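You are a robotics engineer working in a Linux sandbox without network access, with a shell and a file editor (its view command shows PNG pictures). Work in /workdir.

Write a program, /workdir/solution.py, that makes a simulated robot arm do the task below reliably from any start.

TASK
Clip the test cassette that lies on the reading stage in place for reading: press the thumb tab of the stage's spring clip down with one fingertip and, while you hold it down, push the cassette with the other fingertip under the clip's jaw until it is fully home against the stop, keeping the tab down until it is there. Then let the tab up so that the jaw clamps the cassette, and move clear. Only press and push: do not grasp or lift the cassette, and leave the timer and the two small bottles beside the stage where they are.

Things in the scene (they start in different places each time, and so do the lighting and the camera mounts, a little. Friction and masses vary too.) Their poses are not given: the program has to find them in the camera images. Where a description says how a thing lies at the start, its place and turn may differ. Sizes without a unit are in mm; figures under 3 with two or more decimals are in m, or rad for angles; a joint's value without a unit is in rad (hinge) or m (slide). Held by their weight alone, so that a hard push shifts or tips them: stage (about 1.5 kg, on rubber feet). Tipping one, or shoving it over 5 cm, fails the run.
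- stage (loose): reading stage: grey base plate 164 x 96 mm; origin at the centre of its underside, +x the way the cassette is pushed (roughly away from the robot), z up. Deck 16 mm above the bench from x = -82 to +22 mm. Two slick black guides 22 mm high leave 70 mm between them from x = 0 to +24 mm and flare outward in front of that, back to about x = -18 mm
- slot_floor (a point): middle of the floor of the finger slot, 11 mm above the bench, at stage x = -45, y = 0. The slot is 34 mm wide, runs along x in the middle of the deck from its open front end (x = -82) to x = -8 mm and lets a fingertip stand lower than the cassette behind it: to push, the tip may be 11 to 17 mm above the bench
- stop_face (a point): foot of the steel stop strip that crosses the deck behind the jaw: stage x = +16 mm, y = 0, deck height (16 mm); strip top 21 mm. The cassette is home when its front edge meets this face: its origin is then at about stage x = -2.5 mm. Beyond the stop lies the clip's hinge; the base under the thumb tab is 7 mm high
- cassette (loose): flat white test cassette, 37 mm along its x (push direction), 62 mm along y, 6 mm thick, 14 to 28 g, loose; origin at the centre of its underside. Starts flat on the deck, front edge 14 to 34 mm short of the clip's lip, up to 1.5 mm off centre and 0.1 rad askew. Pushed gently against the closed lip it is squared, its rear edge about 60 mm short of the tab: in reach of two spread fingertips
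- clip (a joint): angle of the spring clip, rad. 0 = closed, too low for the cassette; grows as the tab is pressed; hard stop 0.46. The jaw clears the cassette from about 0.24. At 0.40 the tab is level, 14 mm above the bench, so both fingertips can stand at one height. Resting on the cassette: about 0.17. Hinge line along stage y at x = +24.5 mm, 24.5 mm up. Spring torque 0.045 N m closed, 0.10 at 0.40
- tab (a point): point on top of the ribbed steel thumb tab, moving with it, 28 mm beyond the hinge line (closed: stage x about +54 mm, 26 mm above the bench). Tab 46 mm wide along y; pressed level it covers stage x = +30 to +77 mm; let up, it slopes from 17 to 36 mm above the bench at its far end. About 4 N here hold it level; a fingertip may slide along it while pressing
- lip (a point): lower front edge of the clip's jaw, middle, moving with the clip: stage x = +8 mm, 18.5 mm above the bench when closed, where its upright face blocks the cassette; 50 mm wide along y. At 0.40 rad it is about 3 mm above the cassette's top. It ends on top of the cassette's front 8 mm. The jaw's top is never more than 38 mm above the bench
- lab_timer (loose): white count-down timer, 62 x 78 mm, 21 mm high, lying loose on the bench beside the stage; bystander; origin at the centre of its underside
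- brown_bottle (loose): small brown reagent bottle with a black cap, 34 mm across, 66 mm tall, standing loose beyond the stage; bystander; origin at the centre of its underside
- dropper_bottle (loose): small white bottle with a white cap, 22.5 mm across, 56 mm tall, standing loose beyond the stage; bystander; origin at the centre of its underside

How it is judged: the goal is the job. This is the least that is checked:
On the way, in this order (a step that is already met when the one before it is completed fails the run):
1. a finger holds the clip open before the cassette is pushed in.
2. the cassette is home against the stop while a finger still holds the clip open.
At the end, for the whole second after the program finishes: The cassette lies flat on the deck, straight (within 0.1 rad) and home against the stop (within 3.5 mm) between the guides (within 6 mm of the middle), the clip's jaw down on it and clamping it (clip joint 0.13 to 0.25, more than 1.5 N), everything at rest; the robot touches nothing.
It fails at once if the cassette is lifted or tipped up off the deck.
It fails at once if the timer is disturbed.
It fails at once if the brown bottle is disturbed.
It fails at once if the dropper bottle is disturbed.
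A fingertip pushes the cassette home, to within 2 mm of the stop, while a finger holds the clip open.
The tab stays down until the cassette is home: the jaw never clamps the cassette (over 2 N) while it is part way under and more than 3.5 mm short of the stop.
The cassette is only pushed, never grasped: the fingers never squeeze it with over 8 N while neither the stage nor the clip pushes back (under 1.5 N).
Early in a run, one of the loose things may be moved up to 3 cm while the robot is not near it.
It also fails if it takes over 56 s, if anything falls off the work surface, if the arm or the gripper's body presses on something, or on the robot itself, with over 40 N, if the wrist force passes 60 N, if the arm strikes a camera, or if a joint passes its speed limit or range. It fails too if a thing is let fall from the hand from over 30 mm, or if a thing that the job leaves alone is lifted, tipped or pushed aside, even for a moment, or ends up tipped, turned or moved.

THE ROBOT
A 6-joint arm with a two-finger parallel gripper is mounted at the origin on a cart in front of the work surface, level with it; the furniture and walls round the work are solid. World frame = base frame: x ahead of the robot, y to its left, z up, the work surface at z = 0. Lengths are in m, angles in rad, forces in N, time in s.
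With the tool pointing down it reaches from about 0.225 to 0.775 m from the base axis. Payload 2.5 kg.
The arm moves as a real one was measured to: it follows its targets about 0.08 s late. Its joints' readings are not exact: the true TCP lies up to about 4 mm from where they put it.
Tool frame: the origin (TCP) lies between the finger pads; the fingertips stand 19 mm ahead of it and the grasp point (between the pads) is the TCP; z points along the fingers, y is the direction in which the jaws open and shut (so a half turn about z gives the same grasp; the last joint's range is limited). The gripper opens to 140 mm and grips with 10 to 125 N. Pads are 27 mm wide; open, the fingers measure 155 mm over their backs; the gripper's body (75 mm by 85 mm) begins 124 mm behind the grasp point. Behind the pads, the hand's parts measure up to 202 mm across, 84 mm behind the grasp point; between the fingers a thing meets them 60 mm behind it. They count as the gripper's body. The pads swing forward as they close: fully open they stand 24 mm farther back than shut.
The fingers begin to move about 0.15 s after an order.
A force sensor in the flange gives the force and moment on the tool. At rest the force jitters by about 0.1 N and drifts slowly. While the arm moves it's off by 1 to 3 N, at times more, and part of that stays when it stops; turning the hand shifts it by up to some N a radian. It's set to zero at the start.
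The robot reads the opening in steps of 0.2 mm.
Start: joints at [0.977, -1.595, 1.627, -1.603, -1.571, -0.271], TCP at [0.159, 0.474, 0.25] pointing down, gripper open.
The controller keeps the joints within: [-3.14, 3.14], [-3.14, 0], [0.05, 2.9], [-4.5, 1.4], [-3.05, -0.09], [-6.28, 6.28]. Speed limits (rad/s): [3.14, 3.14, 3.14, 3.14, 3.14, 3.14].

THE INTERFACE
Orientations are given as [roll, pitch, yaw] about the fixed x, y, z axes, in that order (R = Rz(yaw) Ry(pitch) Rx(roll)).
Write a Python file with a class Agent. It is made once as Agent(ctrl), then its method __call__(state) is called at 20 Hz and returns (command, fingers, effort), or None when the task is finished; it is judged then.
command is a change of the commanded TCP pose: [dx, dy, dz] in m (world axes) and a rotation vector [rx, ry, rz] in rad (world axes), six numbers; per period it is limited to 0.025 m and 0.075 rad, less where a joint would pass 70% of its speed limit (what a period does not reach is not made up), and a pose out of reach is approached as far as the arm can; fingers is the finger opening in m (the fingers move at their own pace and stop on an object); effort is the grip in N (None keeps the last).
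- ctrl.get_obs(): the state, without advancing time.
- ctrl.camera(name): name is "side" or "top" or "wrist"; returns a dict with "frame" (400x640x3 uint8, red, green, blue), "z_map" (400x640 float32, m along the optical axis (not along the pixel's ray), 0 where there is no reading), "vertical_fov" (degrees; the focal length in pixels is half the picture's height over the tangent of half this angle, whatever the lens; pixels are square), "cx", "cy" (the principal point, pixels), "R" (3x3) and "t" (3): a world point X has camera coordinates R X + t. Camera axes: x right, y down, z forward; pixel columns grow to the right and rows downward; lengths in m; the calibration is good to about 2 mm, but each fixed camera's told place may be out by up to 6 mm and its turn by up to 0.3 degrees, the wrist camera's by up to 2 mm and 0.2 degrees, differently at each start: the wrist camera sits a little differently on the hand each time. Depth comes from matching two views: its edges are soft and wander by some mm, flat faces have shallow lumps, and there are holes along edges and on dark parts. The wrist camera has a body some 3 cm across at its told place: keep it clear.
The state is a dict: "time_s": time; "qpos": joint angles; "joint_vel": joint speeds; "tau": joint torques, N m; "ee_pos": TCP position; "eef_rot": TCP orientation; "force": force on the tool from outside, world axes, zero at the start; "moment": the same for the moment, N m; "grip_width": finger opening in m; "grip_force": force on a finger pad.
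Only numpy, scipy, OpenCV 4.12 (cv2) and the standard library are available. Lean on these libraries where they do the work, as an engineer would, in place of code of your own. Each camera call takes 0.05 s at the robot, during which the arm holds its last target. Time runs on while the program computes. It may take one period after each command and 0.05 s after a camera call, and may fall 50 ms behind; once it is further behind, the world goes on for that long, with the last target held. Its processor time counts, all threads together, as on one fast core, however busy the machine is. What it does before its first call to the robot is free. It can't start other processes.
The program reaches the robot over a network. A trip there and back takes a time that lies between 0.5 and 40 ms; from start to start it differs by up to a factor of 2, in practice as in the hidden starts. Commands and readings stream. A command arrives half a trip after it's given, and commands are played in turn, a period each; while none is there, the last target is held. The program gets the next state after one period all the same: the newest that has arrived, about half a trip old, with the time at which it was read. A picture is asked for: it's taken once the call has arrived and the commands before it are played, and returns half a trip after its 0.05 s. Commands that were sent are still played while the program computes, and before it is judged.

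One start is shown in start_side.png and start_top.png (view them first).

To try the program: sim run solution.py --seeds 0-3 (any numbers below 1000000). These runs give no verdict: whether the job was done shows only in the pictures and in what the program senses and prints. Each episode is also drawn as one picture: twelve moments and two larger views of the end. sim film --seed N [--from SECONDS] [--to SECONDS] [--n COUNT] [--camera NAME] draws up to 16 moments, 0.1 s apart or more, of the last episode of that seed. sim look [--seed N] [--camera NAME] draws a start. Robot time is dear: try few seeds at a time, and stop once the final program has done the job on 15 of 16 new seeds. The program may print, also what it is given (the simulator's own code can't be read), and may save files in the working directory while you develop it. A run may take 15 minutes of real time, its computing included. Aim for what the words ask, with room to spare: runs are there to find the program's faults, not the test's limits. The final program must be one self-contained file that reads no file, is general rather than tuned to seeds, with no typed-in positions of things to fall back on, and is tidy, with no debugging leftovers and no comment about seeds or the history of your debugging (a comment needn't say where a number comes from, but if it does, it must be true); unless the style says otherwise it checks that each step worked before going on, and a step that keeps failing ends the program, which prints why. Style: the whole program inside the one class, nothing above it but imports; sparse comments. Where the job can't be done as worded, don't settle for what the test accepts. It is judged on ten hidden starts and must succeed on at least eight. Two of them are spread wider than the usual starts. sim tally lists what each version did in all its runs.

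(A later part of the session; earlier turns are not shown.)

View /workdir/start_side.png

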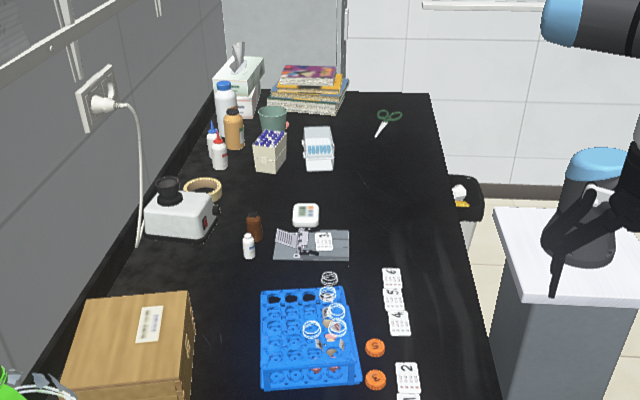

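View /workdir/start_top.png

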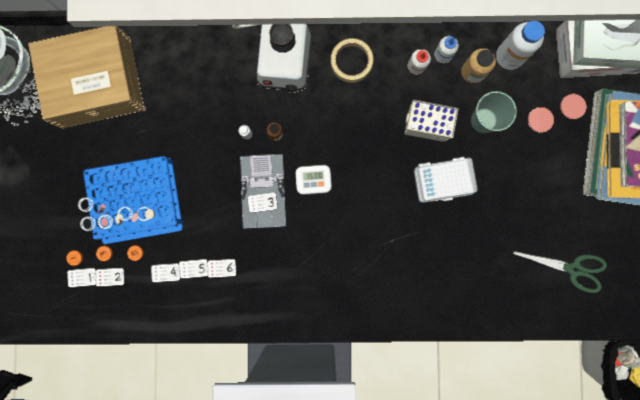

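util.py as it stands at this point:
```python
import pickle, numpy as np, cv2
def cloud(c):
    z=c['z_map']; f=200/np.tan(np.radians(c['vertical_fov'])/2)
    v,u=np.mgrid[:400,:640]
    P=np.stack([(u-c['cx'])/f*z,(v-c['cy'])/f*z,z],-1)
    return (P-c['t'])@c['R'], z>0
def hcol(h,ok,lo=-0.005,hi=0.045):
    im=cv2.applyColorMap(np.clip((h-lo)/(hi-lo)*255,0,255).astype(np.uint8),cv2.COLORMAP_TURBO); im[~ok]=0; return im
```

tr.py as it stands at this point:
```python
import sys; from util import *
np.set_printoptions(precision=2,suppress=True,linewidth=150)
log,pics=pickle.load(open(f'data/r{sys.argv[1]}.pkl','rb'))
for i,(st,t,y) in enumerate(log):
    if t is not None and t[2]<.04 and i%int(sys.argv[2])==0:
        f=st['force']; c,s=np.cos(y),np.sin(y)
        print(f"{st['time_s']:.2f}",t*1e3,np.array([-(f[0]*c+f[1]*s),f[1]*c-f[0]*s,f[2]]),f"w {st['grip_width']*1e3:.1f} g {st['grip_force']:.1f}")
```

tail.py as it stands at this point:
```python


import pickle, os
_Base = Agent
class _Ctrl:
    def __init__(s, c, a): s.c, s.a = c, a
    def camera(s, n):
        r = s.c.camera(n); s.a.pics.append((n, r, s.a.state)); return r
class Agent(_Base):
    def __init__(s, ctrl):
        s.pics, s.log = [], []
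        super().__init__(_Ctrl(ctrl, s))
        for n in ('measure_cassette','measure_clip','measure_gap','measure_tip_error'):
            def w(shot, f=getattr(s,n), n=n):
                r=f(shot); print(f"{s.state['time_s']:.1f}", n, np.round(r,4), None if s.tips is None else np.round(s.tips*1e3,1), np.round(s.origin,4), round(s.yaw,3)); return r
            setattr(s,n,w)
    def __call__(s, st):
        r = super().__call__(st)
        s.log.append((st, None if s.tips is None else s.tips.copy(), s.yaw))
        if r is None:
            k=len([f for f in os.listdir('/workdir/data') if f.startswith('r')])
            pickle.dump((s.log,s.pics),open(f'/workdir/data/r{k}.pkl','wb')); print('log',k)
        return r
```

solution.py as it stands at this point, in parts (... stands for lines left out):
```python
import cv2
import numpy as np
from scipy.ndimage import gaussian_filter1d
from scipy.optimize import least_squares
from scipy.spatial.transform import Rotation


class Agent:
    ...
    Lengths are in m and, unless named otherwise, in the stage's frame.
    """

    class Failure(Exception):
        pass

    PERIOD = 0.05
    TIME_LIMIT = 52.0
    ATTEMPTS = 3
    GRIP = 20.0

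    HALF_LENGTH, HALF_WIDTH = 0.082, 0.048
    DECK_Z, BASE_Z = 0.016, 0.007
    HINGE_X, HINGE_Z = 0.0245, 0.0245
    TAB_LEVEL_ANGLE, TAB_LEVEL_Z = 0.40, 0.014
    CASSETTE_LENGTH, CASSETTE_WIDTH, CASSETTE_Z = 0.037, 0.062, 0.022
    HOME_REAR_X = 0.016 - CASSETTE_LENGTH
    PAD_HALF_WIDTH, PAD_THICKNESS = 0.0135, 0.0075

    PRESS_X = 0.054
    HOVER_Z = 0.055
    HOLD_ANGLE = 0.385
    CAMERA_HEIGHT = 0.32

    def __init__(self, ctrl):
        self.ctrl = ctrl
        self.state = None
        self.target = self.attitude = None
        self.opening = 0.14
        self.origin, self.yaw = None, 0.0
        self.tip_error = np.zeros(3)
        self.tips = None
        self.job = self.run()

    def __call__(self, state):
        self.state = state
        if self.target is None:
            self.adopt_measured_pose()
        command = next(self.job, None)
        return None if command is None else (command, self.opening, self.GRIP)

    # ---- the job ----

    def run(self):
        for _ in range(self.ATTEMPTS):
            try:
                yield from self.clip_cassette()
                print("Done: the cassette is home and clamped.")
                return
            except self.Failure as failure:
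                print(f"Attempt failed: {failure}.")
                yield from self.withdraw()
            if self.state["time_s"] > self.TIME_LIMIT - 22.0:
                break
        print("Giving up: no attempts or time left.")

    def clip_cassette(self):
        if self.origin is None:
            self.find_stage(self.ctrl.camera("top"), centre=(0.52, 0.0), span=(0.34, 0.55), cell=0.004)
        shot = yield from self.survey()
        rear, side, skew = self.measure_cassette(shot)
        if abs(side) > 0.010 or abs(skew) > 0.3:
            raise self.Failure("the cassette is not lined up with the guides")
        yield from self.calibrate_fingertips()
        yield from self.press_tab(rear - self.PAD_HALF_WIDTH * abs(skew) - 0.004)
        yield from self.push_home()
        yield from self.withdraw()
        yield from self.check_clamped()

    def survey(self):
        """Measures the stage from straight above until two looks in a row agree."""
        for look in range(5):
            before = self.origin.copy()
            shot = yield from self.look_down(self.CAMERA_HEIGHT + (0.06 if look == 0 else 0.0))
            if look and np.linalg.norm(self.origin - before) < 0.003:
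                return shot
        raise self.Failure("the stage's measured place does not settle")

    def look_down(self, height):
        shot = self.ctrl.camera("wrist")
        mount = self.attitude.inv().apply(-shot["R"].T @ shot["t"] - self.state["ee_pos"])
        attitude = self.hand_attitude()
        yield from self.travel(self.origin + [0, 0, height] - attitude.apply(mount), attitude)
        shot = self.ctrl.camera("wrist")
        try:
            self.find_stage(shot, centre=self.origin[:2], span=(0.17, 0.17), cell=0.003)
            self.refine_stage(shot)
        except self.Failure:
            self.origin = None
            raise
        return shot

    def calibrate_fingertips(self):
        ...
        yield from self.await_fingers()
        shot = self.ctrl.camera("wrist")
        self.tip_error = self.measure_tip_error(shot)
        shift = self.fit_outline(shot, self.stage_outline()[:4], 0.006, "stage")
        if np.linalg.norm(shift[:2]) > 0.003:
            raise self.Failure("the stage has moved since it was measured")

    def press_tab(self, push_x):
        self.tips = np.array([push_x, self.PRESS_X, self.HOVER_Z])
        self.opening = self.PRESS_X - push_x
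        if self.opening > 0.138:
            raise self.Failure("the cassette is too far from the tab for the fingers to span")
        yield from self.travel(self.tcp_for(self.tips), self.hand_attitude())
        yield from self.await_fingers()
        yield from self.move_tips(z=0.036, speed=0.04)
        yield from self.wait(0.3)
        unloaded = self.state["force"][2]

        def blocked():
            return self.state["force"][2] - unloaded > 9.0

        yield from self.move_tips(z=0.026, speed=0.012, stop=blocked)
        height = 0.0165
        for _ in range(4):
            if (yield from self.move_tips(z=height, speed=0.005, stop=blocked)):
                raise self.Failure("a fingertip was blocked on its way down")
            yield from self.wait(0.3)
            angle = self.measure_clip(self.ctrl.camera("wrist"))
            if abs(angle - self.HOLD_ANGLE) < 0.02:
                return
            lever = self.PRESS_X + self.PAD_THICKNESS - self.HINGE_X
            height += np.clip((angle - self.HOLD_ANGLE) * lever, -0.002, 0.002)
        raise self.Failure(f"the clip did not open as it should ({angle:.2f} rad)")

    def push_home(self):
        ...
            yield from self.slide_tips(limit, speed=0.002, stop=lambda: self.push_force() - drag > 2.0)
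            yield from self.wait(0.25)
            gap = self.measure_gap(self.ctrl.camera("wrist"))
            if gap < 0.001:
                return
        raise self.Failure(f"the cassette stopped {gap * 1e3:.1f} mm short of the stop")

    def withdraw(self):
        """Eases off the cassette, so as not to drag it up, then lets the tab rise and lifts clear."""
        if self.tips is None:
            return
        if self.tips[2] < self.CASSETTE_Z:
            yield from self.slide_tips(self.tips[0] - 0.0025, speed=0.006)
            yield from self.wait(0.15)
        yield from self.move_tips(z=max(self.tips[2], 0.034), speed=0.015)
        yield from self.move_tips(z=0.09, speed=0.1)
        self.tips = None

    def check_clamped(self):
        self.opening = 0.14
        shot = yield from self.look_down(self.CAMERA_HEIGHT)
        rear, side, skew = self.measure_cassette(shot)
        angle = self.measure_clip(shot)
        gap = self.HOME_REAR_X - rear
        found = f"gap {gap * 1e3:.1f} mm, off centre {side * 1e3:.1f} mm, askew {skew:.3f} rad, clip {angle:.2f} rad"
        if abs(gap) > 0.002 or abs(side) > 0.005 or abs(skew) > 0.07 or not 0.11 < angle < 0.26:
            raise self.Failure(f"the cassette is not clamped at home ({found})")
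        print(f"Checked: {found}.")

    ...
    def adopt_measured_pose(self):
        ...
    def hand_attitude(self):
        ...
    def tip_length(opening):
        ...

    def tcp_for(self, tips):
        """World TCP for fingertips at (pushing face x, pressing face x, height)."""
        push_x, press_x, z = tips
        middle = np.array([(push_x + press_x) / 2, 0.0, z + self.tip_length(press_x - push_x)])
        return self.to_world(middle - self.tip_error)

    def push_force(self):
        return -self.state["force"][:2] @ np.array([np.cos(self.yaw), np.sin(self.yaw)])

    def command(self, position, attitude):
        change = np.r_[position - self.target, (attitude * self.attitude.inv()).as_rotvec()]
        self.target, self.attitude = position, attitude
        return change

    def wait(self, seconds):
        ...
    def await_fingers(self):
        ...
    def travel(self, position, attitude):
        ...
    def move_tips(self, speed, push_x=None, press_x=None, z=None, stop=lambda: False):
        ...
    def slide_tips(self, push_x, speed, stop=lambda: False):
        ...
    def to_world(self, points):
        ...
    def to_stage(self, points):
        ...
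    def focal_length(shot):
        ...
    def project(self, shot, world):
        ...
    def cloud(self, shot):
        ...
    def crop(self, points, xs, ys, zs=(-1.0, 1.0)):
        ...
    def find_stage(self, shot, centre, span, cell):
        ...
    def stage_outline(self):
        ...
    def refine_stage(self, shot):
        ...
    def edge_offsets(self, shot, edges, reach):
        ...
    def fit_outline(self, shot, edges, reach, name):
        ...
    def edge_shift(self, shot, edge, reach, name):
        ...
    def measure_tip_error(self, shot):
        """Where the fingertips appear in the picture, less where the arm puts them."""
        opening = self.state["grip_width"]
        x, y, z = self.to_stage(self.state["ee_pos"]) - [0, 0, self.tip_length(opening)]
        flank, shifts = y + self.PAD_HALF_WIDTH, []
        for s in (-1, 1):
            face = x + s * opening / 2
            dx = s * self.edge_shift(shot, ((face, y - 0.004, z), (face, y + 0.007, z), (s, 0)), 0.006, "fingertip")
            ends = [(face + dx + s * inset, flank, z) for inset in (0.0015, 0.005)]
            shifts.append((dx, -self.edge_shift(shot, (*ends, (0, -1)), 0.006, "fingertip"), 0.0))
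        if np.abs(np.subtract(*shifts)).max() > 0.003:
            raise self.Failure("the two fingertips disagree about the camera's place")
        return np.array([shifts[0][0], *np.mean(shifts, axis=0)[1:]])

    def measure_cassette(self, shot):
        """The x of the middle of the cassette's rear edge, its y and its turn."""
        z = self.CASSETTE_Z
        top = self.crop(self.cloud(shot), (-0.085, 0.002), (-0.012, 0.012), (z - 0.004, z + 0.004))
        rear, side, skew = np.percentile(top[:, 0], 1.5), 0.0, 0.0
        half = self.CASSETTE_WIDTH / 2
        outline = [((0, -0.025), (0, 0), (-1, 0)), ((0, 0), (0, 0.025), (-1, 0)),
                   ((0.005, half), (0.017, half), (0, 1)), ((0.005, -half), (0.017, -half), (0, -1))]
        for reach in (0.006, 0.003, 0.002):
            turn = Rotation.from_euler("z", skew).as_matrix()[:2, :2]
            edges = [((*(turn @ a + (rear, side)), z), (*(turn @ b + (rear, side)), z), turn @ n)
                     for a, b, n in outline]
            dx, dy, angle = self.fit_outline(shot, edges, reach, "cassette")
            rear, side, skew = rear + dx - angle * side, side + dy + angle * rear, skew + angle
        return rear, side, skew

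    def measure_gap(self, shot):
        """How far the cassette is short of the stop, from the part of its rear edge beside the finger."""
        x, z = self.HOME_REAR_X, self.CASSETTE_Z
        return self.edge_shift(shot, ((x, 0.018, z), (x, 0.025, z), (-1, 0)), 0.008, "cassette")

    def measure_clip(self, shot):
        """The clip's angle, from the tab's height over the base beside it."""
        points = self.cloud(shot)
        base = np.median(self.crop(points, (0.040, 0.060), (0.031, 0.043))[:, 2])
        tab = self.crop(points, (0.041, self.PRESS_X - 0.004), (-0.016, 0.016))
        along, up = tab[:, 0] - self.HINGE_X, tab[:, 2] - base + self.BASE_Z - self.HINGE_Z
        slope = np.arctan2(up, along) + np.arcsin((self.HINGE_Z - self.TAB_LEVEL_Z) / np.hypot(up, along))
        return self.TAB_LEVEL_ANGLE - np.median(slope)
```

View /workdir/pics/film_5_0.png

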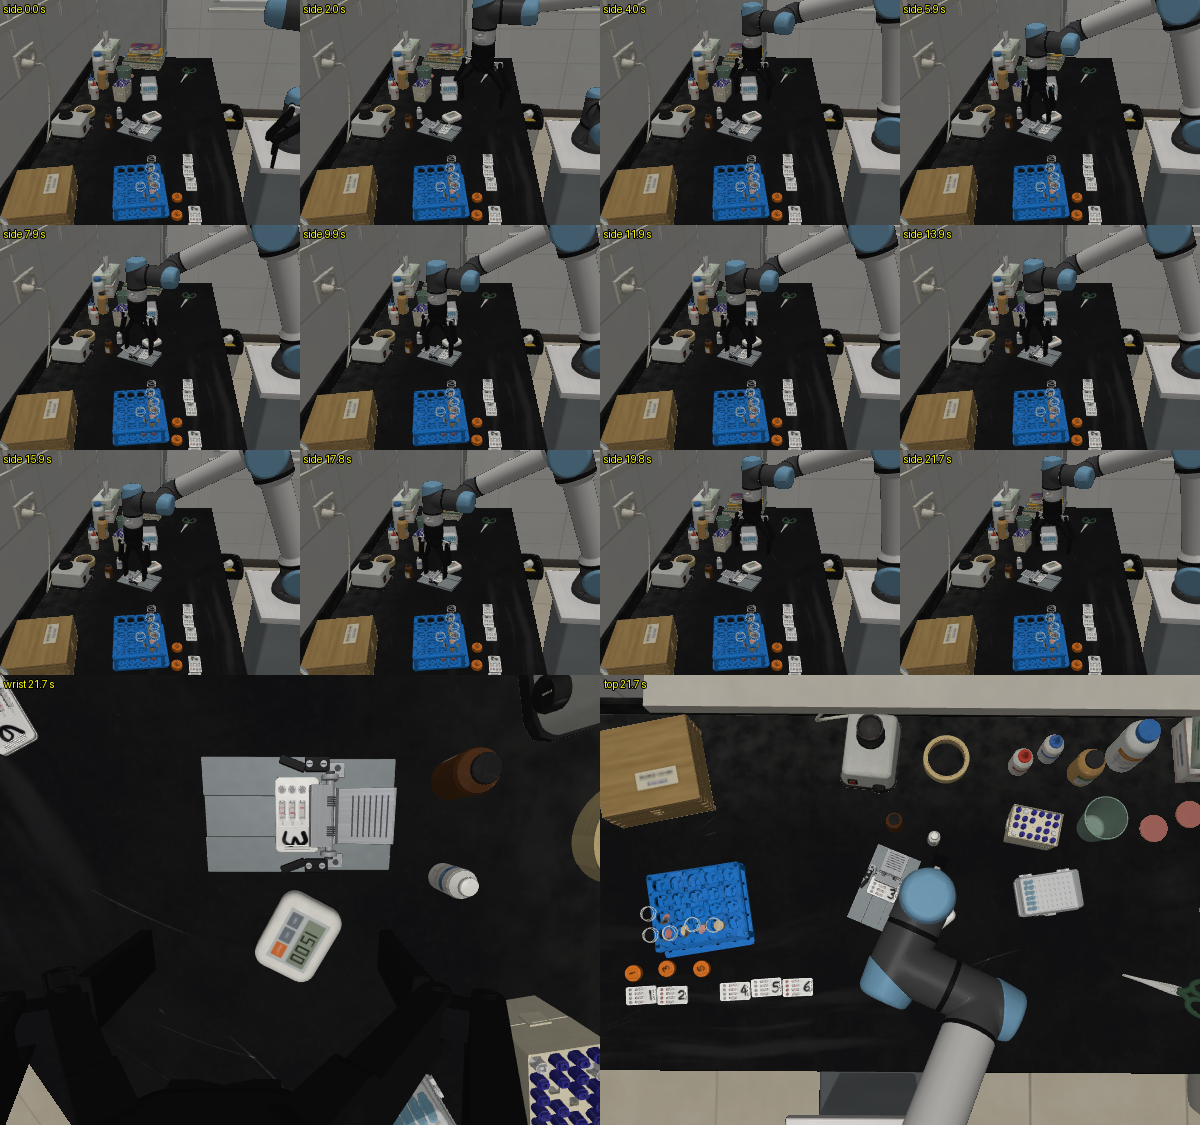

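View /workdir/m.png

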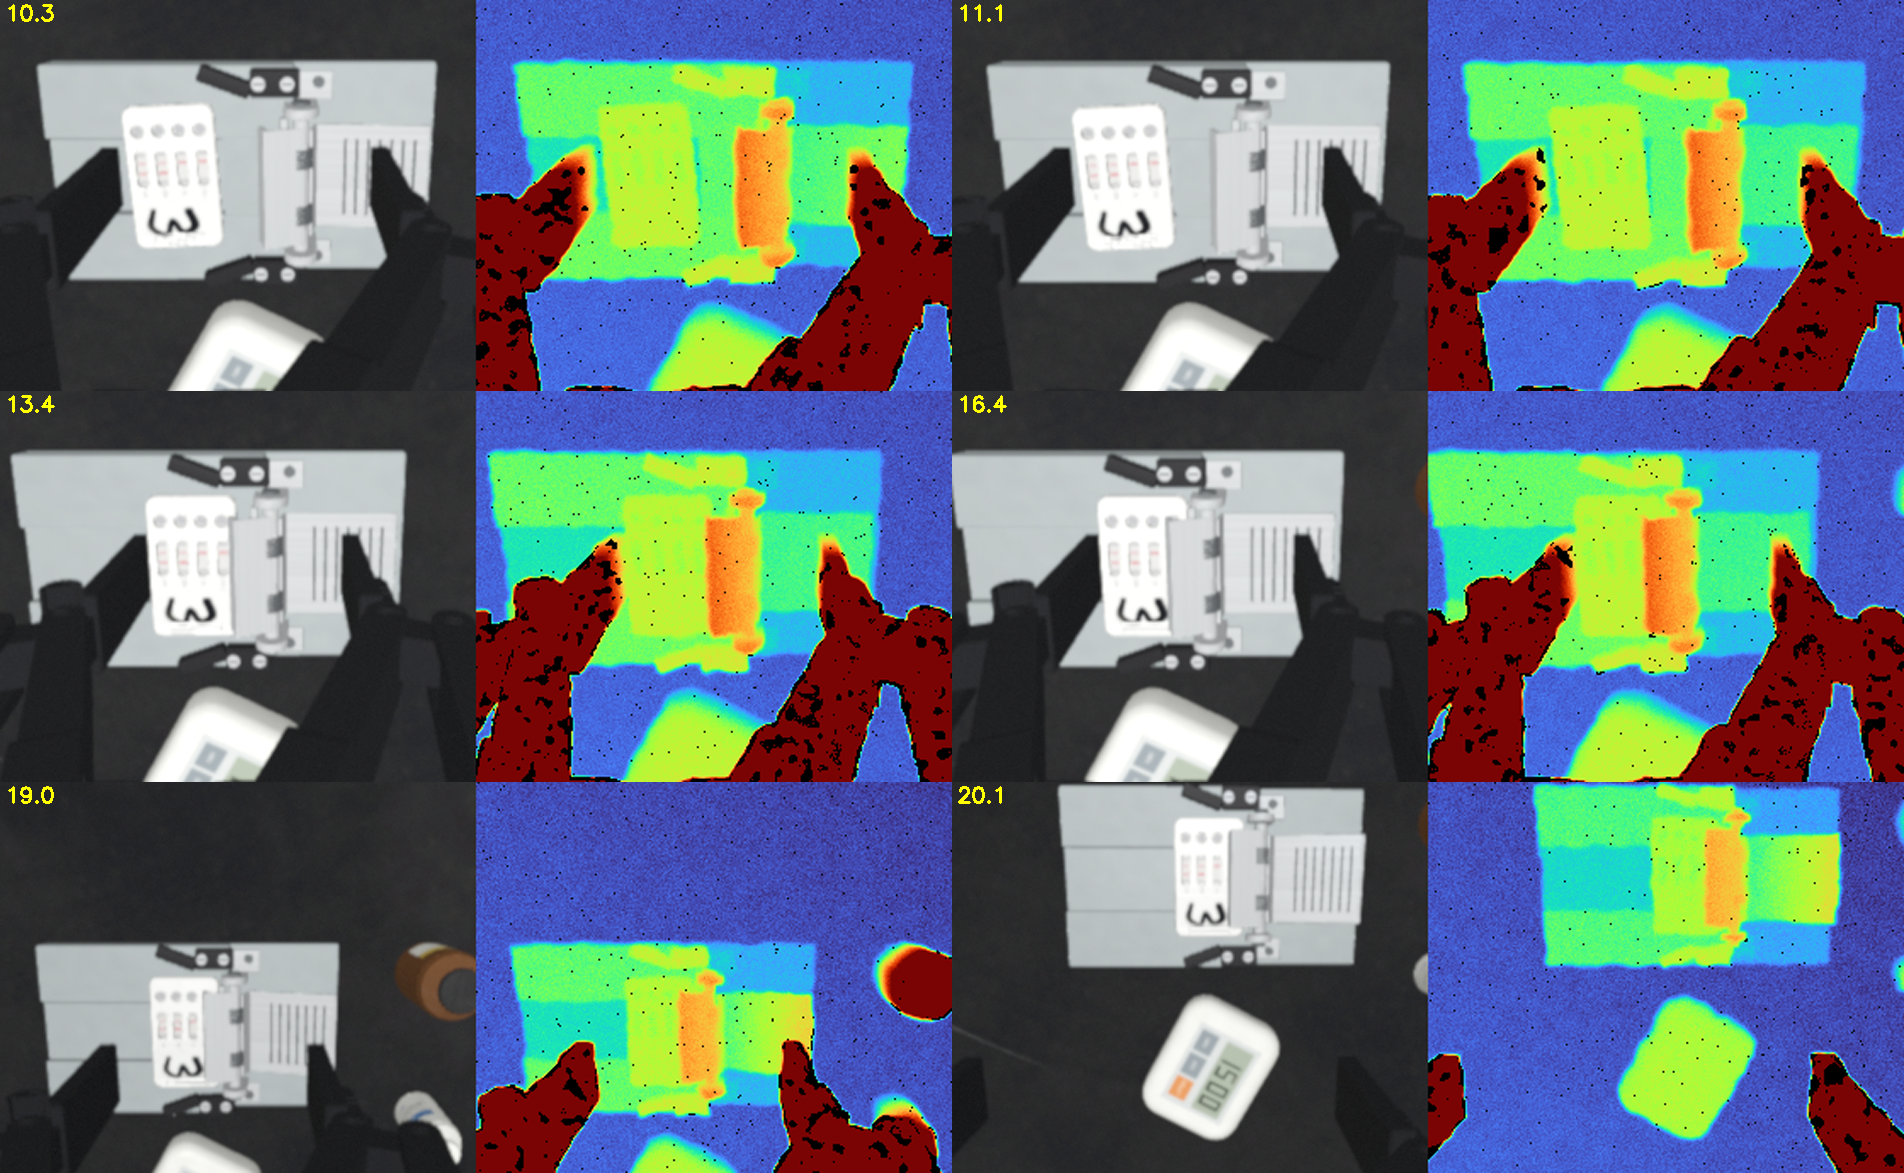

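```bash
cd /workdir; python3 - <<'E'
s=open('solution.py').read()
def rep(a,b):
    global s
    assert s.count(a)==1,a
    s=s.replace(a,b)
rep("""    TIME_LIMIT = 52.0
""","""    LAST_RETRY_TIME = 28.0
""")
rep("self.TIME_LIMIT - 22.0","self.LAST_RETRY_TIME")
rep("HOLD_ANGLE = 0.385","HOLD_ANGLE = 0.375")
rep("""    PAD_HALF_WIDTH,""","""    CASSETTE_BEVEL = 0.0004
    PAD_HALF_WIDTH,""")
rep("""        self.opening = 0.14
        self.origin,""","""        self.start_pose = self.camera_mount = None
        self.opening = 0.14
        self.origin,""")
rep("""        self.tips = None
        self.job =""","""        self.tips = None
        self.forces = deque(maxlen=3)
        self.job =""")
rep("import cv2\n","from collections import deque\n\nimport cv2\n")
rep("""        if self.target is None:
            self.adopt_measured_pose()
""","""        self.forces.append(state["force"])
""")
rep("""    def run(self):
""","""    def run(self):
        self.adopt_measured_pose()
        self.start_pose = self.target, self.attitude
        shot = self.ctrl.camera("wrist")
        self.camera_mount = self.attitude.inv().apply(-shot["R"].T @ shot["t"] - self.target)
""")
rep("""        if self.origin is None:
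            self.find""","""        if self.origin is None:
            yield from self.clear_top_view()
            self.find""")
rep("""        yield from self.press_tab(rear - self.PAD_HALF_WIDTH * abs(skew) - 0.004)
""","""        yield from self.hover(rear, skew)
        yield from self.press_tab()
""")
rep("""    def survey(self):""","""    def clear_top_view(self):
        position, attitude = self.start_pose
        if np.linalg.norm(self.target - position) > 0.01:
            yield from self.travel(np.r_[self.target[:2], position[2]], self.attitude)
            yield from self.travel(position, attitude)

    def survey(self):""")
rep("""        shot = self.ctrl.camera("wrist")
        mount = self.attitude.inv().apply(-shot["R"].T @ shot["t"] - self.state["ee_pos"])
""","")
rep("attitude.apply(mount)","attitude.apply(self.camera_mount)")
a=s.index("    def press_tab"); b=s.index("    def withdraw")
s=s[:a]+'''    def hover(self, rear, skew):
        """Stands one fingertip over the slot behind the cassette and the other over the tab."""
        push_x = rear - self.PAD_HALF_WIDTH * abs(skew) - 0.004
        press_x = min(self.PRESS_X, push_x + 0.138)
        if press_x < self.PRESS_X - 0.003:
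            raise self.Failure("the cassette is too far from the tab for the fingers to span")
        self.tips, self.opening = np.array([push_x, press_x, self.HOVER_Z]), press_x - push_x
        yield from self.travel(self.tcp_for(self.tips), self.hand_attitude())
        yield from self.await_fingers()
        if abs(self.measure_rear(self.ctrl.camera("wrist"), rear) - rear + 0.0215 * skew) > 0.003:
            raise self.Failure("the cassette has moved since it was measured")

    def press_tab(self):
        yield from self.move_tips(z=0.036, speed=0.04)
        yield from self.wait(0.3)
        unloaded = np.mean(self.forces, axis=0)[2]

        def blocked():
            return self.state["force"][2] - unloaded > 9.0

        yield from self.move_tips(z=0.026, speed=0.012, stop=blocked)
        height = 0.0165
        for _ in range(4):
            if (yield from self.move_tips(z=height, speed=0.005, stop=blocked)):
                yield from self.move_tips(z=self.tips[2] + 0.003, speed=0.02)
                raise self.Failure("a fingertip was blocked on its way down")
            yield from self.wait(0.3)
            angle = self.measure_clip(self.ctrl.camera("wrist"))
            if abs(angle - self.HOLD_ANGLE) < 0.02:
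                return
            lever = self.tips[1] + self.PAD_THICKNESS - self.HINGE_X
            height += np.clip((angle - self.HOLD_ANGLE) * lever, -0.002, 0.002)
        raise self.Failure(f"the clip did not open as it should ({angle:.2f} rad)")

    def push_home(self):
        home = self.HOME_REAR_X
        if self.tips[0] < home - 0.006:
            if (yield from self.move_tips(push_x=home - 0.006, speed=0.012, stop=self.resisted_by(6.0))):
                raise self.Failure("the cassette jammed on its way in")
            yield from self.wait(0.3)
        if self.measure_clip(self.ctrl.camera("wrist")) < 0.30:
            raise self.Failure("the tab came up during the push")

        # With the opening fixed the finger slides on the tab, so its drag is steady and the stop stands out.
        yield from self.slide_tips(home - 0.0025, speed=0.004, stop=self.resisted_by(8.0))
        for overtravel in (0.002, 0.003):
            yield from self.slide_tips(home + overtravel, speed=0.0015, stop=self.resisted_by(1.8))
            yield from self.wait(0.25)
            gap = home - self.measure_rear(self.ctrl.camera("wrist"), home)
            if gap < 0.0005:
                return
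        raise self.Failure(f"the cassette stopped {gap * 1e3:.1f} mm short of the stop")

'''+s[b:]
rep("""    def push_force(self):
        return -self.state["force"][:2] @ np.array([np.cos(self.yaw), np.sin(self.yaw)])
""",'''    def resisted_by(self, newtons):
        """A test for whether the force against the push has risen this much from now."""
        backward = -np.array([np.cos(self.yaw), np.sin(self.yaw), 0.0])
        before = np.mean(self.forces, axis=0)
        return lambda: (self.state["force"] - before) @ backward > newtons
''')
rep("        return rear, side, skew\n","        return rear - self.CASSETTE_BEVEL, side, skew\n")
a=s.index("    def measure_gap"); b=s.index("    def measure_clip")
s=s[:a]+'''    def measure_rear(self, shot, x):
        """The x of the part of the cassette's rear edge that shows beside the finger, sought near x."""
        edge = ((x, self.BESIDE_FINGER_Y - 0.0035, self.CASSETTE_Z),
                (x, self.BESIDE_FINGER_Y + 0.0035, self.CASSETTE_Z), (-1, 0))
        return x - self.edge_shift(shot, edge, 0.007, "cassette") - self.CASSETTE_BEVEL

'''+s[b:]
rep("""        if abs(self.measure_rear(self.ctrl.camera("wrist"), rear) - rear + 0.0215 * skew) > 0.003:
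""","""        expected = rear - self.BESIDE_FINGER_Y * skew
        if abs(self.measure_rear(self.ctrl.camera("wrist"), expected) - expected) > 0.003:
""")
rep("    HOVER_Z =","    BESIDE_FINGER_Y = 0.0215\n    HOVER_Z =")
rep("(0.041, self.PRESS_X - 0.004)","(0.041, 0.049)")
open('solution.py','w').write(s)
t=open('tail.py').read().replace("'measure_gap'","'measure_rear'").replace("def w(shot, f","def w(shot, *a, f").replace("r=f(shot)","r=f(shot,*a)")
open('tail.py','w').write(t)
E
cat solution.py tail.py > dev.py; sim run dev.py --seeds 1-4
```

```text
seed 1: ran (23.87 s, 0.58 s of it while the program computed)
  peaks (forces smoothed over 0.04 s; joint_speed as a share of its limit): {'wrist_N': 8.33, 'joint_speed': 0.46}
  printed:
    4.4 measure_cassette [-0.0564  0.0002 -0.0207] None [ 0.572  -0.0239  0.0009] 0.36
    5.7 measure_tip_error [-0.0019 -0.0021  0.    ] None [ 0.572  -0.0239  0.0009] 0.36
    6.4 measure_rear -0.0556 [-60.6  54.   55. ] [ 0.572  -0.0239  0.0009] 0.36
    10.3 measure_clip 0.2586 [-60.6  54.   16.5] [ 0.572  -0.0239  0.0009] 0.36
    11.1 measure_clip 0.3093 [-60.6  54.   14.5] [ 0.572  -0.0239  0.0009] 0.36
    11.9 measure_clip 0.3728 [-60.6  54.   12.5] [ 0.572  -0.0239  0.0009] 0.36
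    15.2 measure_clip 0.3686 [-27.   54.   12.5] [ 0.572  -0.0239  0.0009] 0.36
    18.4 measure_rear -0.0201 [-20.4  60.6  12.5] [ 0.572  -0.0239  0.0009] 0.36
    22.2 measure_cassette [-0.0207  0.0001 -0.0055] None [ 0.572  -0.0239  0.0009] 0.358
    22.2 measure_clip 0.1734 None [ 0.572  -0.0239  0.0009] 0.358
    Checked: gap -0.3 mm, off centre 0.1 mm, askew -0.005 rad, clip 0.17 rad.
    Done: the cassette is home and clamped.
    log 4
seed 2: ran (23.16 s, 0.56 s of it while the program computed)
  peaks (forces smoothed over 0.04 s; joint_speed as a share of its limit): {'wrist_N': 8.39, 'joint_speed': 0.35}
  printed:
    4.6 measure_cassette [-0.0506  0.0027 -0.0926] None [ 6.116e-01 -1.052e-01  2.000e-04] -0.327
    5.8 measure_tip_error [ 0.0003 -0.0026  0.    ] None [ 6.116e-01 -1.052e-01  2.000e-04] -0.327
    6.5 measure_rear -0.0485 [-55.8  54.   55. ] [ 6.116e-01 -1.052e-01  2.000e-04] -0.327
    10.4 measure_clip 0.2864 [-55.8  54.   16.5] [ 6.116e-01 -1.052e-01  2.000e-04] -0.327
    11.2 measure_clip 0.3427 [-55.8  54.   14.5] [ 6.116e-01 -1.052e-01  2.000e-04] -0.327
    11.9 measure_clip 0.3639 [-55.8  54.   13.3] [ 6.116e-01 -1.052e-01  2.000e-04] -0.327
    14.7 measure_clip 0.3765 [-27.   54.   13.3] [ 6.116e-01 -1.052e-01  2.000e-04] -0.327
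    17.9 measure_rear -0.0203 [-20.6  60.4  13.3] [ 6.116e-01 -1.052e-01  2.000e-04] -0.327
    21.6 measure_cassette [-0.0207  0.0022 -0.0071] None [ 6.116e-01 -1.052e-01  3.000e-04] -0.328
    21.6 measure_clip 0.1565 None [ 6.116e-01 -1.052e-01  3.000e-04] -0.328
    Checked: gap -0.3 mm, off centre 2.2 mm, askew -0.007 rad, clip 0.16 rad.
    Done: the cassette is home and clamped.
    log 3
seed 3: ran (23.77 s, 0.57 s of it while the program computed)
  peaks (forces smoothed over 0.04 s; joint_speed as a share of its limit): {'wrist_N': 8.81, 'joint_speed': 0.44}
  printed:
    4.1 measure_cassette [-0.0606  0.0012 -0.0675] None [0.4883 0.0251 0.0007] 0.067
    5.4 measure_tip_error [-0.0006 -0.0014  0.    ] None [0.4883 0.0251 0.0007] 0.067
    6.0 measure_rear -0.0587 [-65.5  54.   55. ] [0.4883 0.0251 0.0007] 0.067
    10.0 measure_clip 0.256 [-65.5  54.   16.5] [0.4883 0.0251 0.0007] 0.067
    10.8 measure_clip 0.3168 [-65.5  54.   14.5] [0.4883 0.0251 0.0007] 0.067
    11.5 measure_clip 0.3651 [-65.5  54.   12.5] [0.4883 0.0251 0.0007] 0.067
    15.2 measure_clip 0.3691 [-27.   54.   12.5] [0.4883 0.0251 0.0007] 0.067
    18.4 measure_rear -0.0199 [-20.4  60.6  12.5] [0.4883 0.0251 0.0007] 0.067
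    22.2 measure_cassette [-0.0206  0.001  -0.0061] None [0.4883 0.025  0.0006] 0.065
    22.2 measure_clip 0.1573 None [0.4883 0.025  0.0006] 0.065
    Checked: gap -0.4 mm, off centre 1.0 mm, askew -0.006 rad, clip 0.16 rad.
    Done: the cassette is home and clamped.
    log 2
seed 4: ran (22.28 s, 0.53 s of it while the program computed)
  peaks (forces smoothed over 0.04 s; joint_speed as a share of its limit): {'wrist_N': 8.51, 'joint_speed': 0.39}
  printed:
    4.1 measure_cassette [-0.0507  0.0009 -0.0691] None [ 0.5049 -0.0304 -0.0019] -0.334
    5.4 measure_tip_error [ 0.0001 -0.0005  0.    ] None [ 0.5049 -0.0304 -0.0019] -0.334
    6.1 measure_rear -0.0489 [-55.6  54.   55. ] [ 0.5049 -0.0304 -0.0019] -0.334
    10.0 measure_clip 0.3398 [-55.6  54.   16.5] [ 0.5049 -0.0304 -0.0019] -0.334
    10.7 measure_clip 0.3725 [-55.6  54.   15.2] [ 0.5049 -0.0304 -0.0019] -0.334
    13.4 measure_clip 0.3706 [-27.   54.   15.2] [ 0.5049 -0.0304 -0.0019] -0.334
    17.1 measure_rear -0.0203 [-19.9  61.1  15.2] [ 0.5049 -0.0304 -0.0019] -0.334
    20.7 measure_cassette [-0.0209  0.001  -0.0011] None [ 0.5049 -0.0305 -0.002 ] -0.335
    20.7 measure_clip 0.1579 None [ 0.5049 -0.0305 -0.002 ] -0.335
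    Checked: gap -0.1 mm, off centre 1.0 mm, askew -0.001 rad, clip 0.16 rad.
    Done: the cassette is home and clamped.
    log 1
seed 1 drawn, picture: /workdir/pics/film_9_1.png
seed 2 drawn, picture: /workdir/pics/film_9_2.png
seed 3 drawn, picture: /workdir/pics/film_9_3.png
seed 4 drawn, picture: /workdir/pics/film_9_4.png
4 run
```

```bash
cd /workdir; cat > rect.py <<'E'
from util import *; from solution import Agent
rows=[]
for k in range(5):
    log,pics=pickle.load(open(f'data/r{k}.pkl','rb')); a=Agent(None)
    W=[(c,st) for n,c,st in pics if n=='wrist']
    a.find_stage([c for n,c,st in pics if n=='top'][0],(.52,0),(.34,.55),.004)
    a.find_stage(W[-1][0],a.origin[:2],(.17,.17),.003); a.refine_stage(W[-1][0])
    c,st=[w for w in W if w[1]['ee_pos'][2]<.03][-3]
    x0=a.to_stage(st['ee_pos'])[0]-st['grip_width']/2
    ims=[]
    for xc in (x0,x0+st['grip_width']):
        X,Y=np.meshgrid(np.arange(xc-.016,xc+.016,.0001),np.arange(.026,-.026,-.0001))
        u,v,_=a.project(c,a.to_world(np.dstack([X,Y,X*0+.0145])))
        im=cv2.remap(c['frame'][...,::-1].copy(),u,v,cv2.INTER_CUBIC)
        im=(255*(im/255.)**1.6).astype('u1')
        for y,col in ((17,(0,255,0)),(-17,(0,255,0)),(13.5,(0,0,255)),(-13.5,(0,0,255))):
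            for xx in range(0,320,20): cv2.line(im,(xx,int(260-y*10)),(xx+6,int(260-y*10)),col,1)
        ims.append(im)
    rows.append(np.vstack(ims))
cv2.imwrite('m.png',np.hstack(rows))
E
python3 rect.py; python3 tr.py 2 3 | tail -75
```

View /workdir/m.png

```text
8.97 [-65.52  54.    19.75] [0.41 0.59 1.27] w 119.6 g 0.8
9.12 [-65.52  54.    19.  ] [0.66 0.46 1.14] w 119.6 g 0.9
9.28 [-65.52  54.    18.25] [1.58 0.28 1.23] w 119.6 g 1.0
9.43 [-65.52  54.    17.5 ] [2.05 0.57 1.63] w 119.6 g 1.1
9.57 [-65.52  54.    16.75] [2.12 0.45 2.03] w 119.6 g 1.2
9.72 [-65.52  54.    16.5 ] [2.71 0.37 2.22] w 119.6 g 1.4
9.88 [-65.52  54.    16.5 ] [3.09 0.35 2.13] w 119.6 g 1.4
10.11 [-65.52  54.    16.  ] [2.77 0.54 1.94] w 119.6 g 1.4
10.26 [-65.52  54.    15.25] [ 3.44 -0.3   2.59] w 119.6 g 1.5
10.41 [-65.52  54.    14.5 ] [4.46 0.21 2.28] w 119.6 g 1.7
10.56 [-65.52  54.    14.5 ] [4.2  0.61 2.59] w 119.6 g 1.7
10.71 [-65.52  54.    14.5 ] [4.52 0.38 3.  ] w 119.6 g 1.7
10.94 [-65.52  54.    13.75] [4.58 0.21 2.91] w 119.6 g 1.8
11.09 [-65.52  54.    13.  ] [4.09 0.38 2.55] w 119.6 g 1.7
11.24 [-65.52  54.    12.5 ] [4.13 0.31 3.05] w 119.6 g 1.8
11.39 [-65.52  54.    12.5 ] [4.44 0.08 3.16] w 119.6 g 1.9
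11.54 [-64.92  54.    12.5 ] [4.49 0.1  3.06] w 119.6 g 1.9
11.77 [-63.15  54.    12.5 ] [ 4.2  -0.01  2.63] w 119.6 g 1.8
11.92 [-61.37  54.    12.5 ] [2.72 0.5  2.26] w 117.8 g 1.6
12.07 [-59.59  54.    12.5 ] [3.18 0.17 2.24] w 116.2 g 1.7
12.22 [-57.81  54.    12.5 ] [3.33 0.33 2.4 ] w 114.3 g 1.7
12.37 [-56.04  54.    12.5 ] [3.13 0.08 2.56] w 112.5 g 1.7
12.52 [-54.26  54.    12.5 ] [3.3  0.11 2.32] w 110.6 g 1.7
12.67 [-52.48  54.    12.5 ] [3.35 0.41 2.37] w 109.0 g 1.7
12.82 [-50.7  54.   12.5] [3.54 0.39 2.39] w 107.2 g 1.8
12.97 [-48.93  54.    12.5 ] [3.27 0.29 2.09] w 105.3 g 1.8
13.12 [-47.15  54.    12.5 ] [3.85 0.41 2.29] w 103.7 g 1.8
13.27 [-45.37  54.    12.5 ] [3.67 0.13 2.07] w 101.9 g 1.8
13.42 [-43.59  54.    12.5 ] [3.46 0.16 2.29] w 100.0 g 1.8
13.57 [-41.81  54.    12.5 ] [3.44 0.59 2.21] w 98.2 g 1.8
13.72 [-40.04  54.    12.5 ] [3.26 0.29 2.31] w 96.6 g 1.8
13.87 [-38.26  54.    12.5 ] [3.14 0.3  2.46] w 94.8 g 1.8
14.02 [-36.48  54.    12.5 ] [3.07 0.52 2.88] w 92.9 g 1.8
14.17 [-34.7  54.   12.5] [3.45 0.79 2.68] w 91.1 g 1.8
14.32 [-32.93  54.    12.5 ] [3.14 0.32 2.67] w 89.5 g 1.8
14.47 [-31.15  54.    12.5 ] [3.14 0.2  2.7 ] w 87.6 g 1.8
14.62 [-29.37  54.    12.5 ] [3.43 0.18 2.54] w 85.8 g 1.8
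14.77 [-27.59  54.    12.5 ] [4.08 0.28 2.27] w 84.0 g 1.8
14.92 [-27.   54.   12.5] [ 3.79 -0.21  2.33] w 82.3 g 1.8
15.07 [-27.   54.   12.5] [ 2.01 -0.04  1.72] w 81.0 g 1.5
15.29 [-26.61  54.39  12.5 ] [ 1.81 -0.08  2.03] w 81.0 g 1.5
15.44 [-26.03  54.97  12.5 ] [ 4.82 -0.5   2.58] w 81.0 g 1.9
15.59 [-25.44  55.56  12.5 ] [ 4.47 -0.42  2.62] w 81.0 g 1.9
15.74 [-24.86  56.14  12.5 ] [3.41 0.01 2.69] w 81.0 g 1.9
15.89 [-24.28  56.72  12.5 ] [ 3.46 -0.45  3.03] w 81.0 g 1.8
16.04 [-23.69  57.31  12.5 ] [ 3.88 -0.5   3.02] w 81.0 g 1.8
16.19 [-23.35  57.65  12.5 ] [ 3.62 -0.44  2.97] w 81.0 g 1.8
16.34 [-23.12  57.87  12.5 ] [ 3.71 -0.29  2.84] w 81.0 g 1.7
16.49 [-22.9  58.1  12.5] [ 3.85 -0.3   2.98] w 81.0 g 1.7
16.64 [-22.67  58.32  12.5 ] [4.08 0.07 3.15] w 81.0 g 1.7
16.79 [-22.45  58.55  12.5 ] [ 4.03 -0.18  2.81] w 81.0 g 1.7
16.94 [-22.22  58.77  12.5 ] [4.27 0.36 2.69] w 81.0 g 1.7
17.09 [-22.   59.   12.5] [3.78 0.17 2.91] w 81.0 g 1.7
17.24 [-21.77  59.22  12.5 ] [ 3.69 -0.03  2.83] w 81.0 g 1.7
17.39 [-21.55  59.45  12.5 ] [3.85 0.26 2.93] w 81.0 g 1.6
17.54 [-21.32  59.67  12.5 ] [3.72 0.25 2.88] w 81.0 g 1.6
17.69 [-21.1  59.9  12.5] [3.67 0.15 2.95] w 81.0 g 1.6
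17.84 [-20.87  60.12  12.5 ] [3.39 0.47 2.86] w 81.0 g 1.6
17.99 [-20.65  60.35  12.5 ] [4.55 0.61 3.6 ] w 81.0 g 2.1
18.14 [-20.42  60.57  12.5 ] [5.64 0.05 4.37] w 81.0 g 2.7
18.29 [-20.42  60.57  12.5 ] [6.67 0.61 5.88] w 81.0 g 3.4
18.44 [-20.7  60.3  12.5] [7.22 0.51 5.88] w 81.0 g 3.4
18.67 [-21.54  59.46  12.5 ] [3.48 0.19 2.89] w 81.0 g 2.3
18.82 [-22.37  58.63  12.5 ] [-1.11  0.01  1.4 ] w 81.0 g 1.0
18.97 [-22.92  58.07  12.5 ] [-1.23  0.62  1.71] w 81.0 g 1.0
19.12 [-22.92  58.07  13.24] [-1.13  0.36  1.45] w 81.0 g 1.0
19.27 [-22.92  58.07  15.47] [-0.46  0.18  1.93] w 81.0 g 0.9
19.42 [-22.92  58.07  17.69] [-0.61 -0.45  1.55] w 81.0 g 0.8
19.57 [-22.92  58.07  19.91] [-0.59  0.15  0.9 ] w 81.0 g 0.7
19.72 [-22.92  58.07  22.14] [-0.63  0.18  1.  ] w 81.0 g 0.7
19.87 [-22.92  58.07  24.36] [ 0.15  0.32 -0.55] w 81.0 g 0.0
20.02 [-22.92  58.07  26.59] [ 0.46  0.88 -0.33] w 81.0 g 0.0
20.17 [-22.92  58.07  28.81] [ 0.7   0.18 -0.78] w 81.0 g 0.0
20.32 [-22.92  58.07  31.03] [ 1.44  0.36 -1.16] w 81.0 g 0.0
20.47 [-22.92  58.07  33.26] [ 0.91  0.21 -1.26] w 81.0 g 0.0
Traceback (most recent call last):
  File "/workdir/rect.py", line 19, in <module>
    rows.append(np.vstack(ims))
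                ~~~~~~~~~^^^^^
ValueError: all the input array dimensions except for the concatenation axis must match exactly, but along dimension 1, the array at index 0 has size 320 and the array at index 1 has size 321
```

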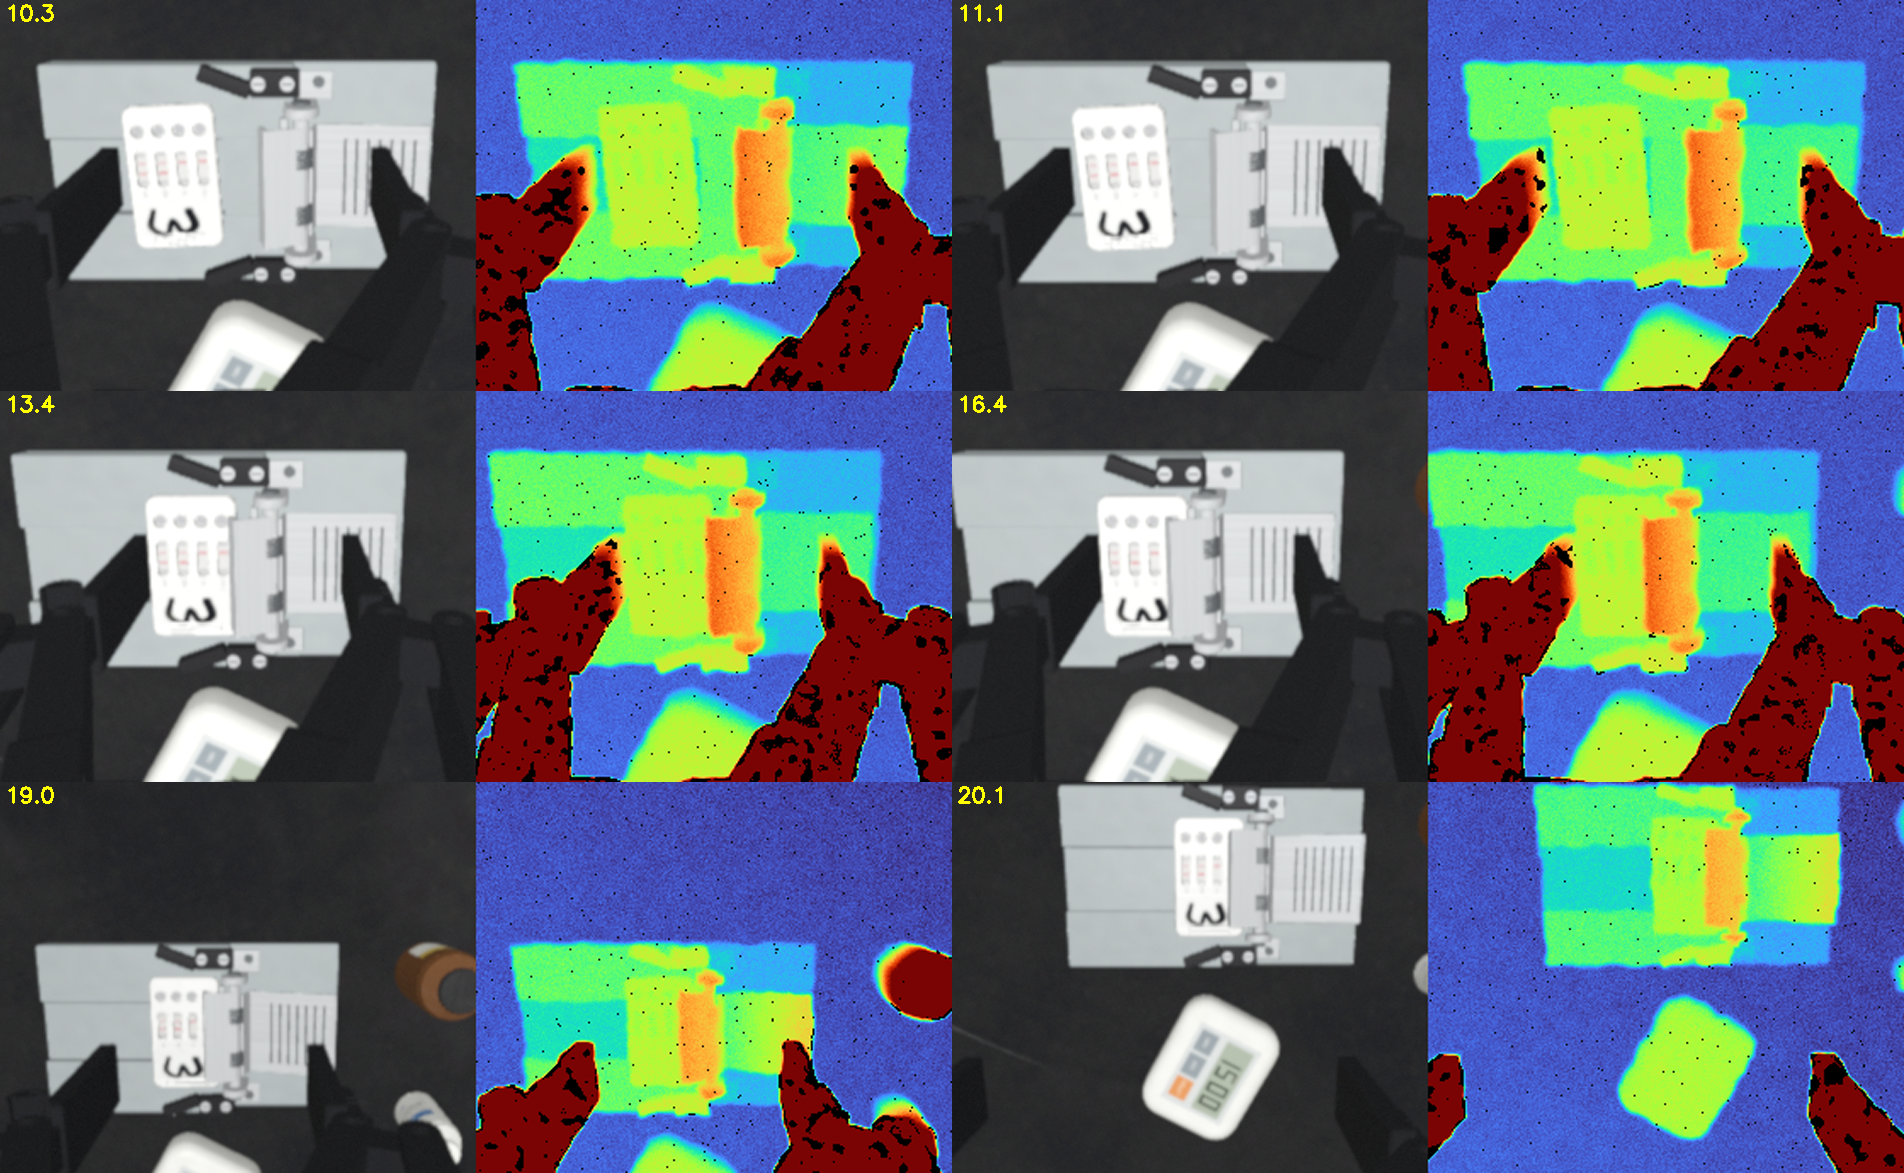

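```bash
cd /workdir; sed -i 's/np.arange(xc-.016,xc+.016,.0001)/xc+np.arange(-160,160)*1e-4/' rect.py; python3 rect.py
```

View /workdir/m.png

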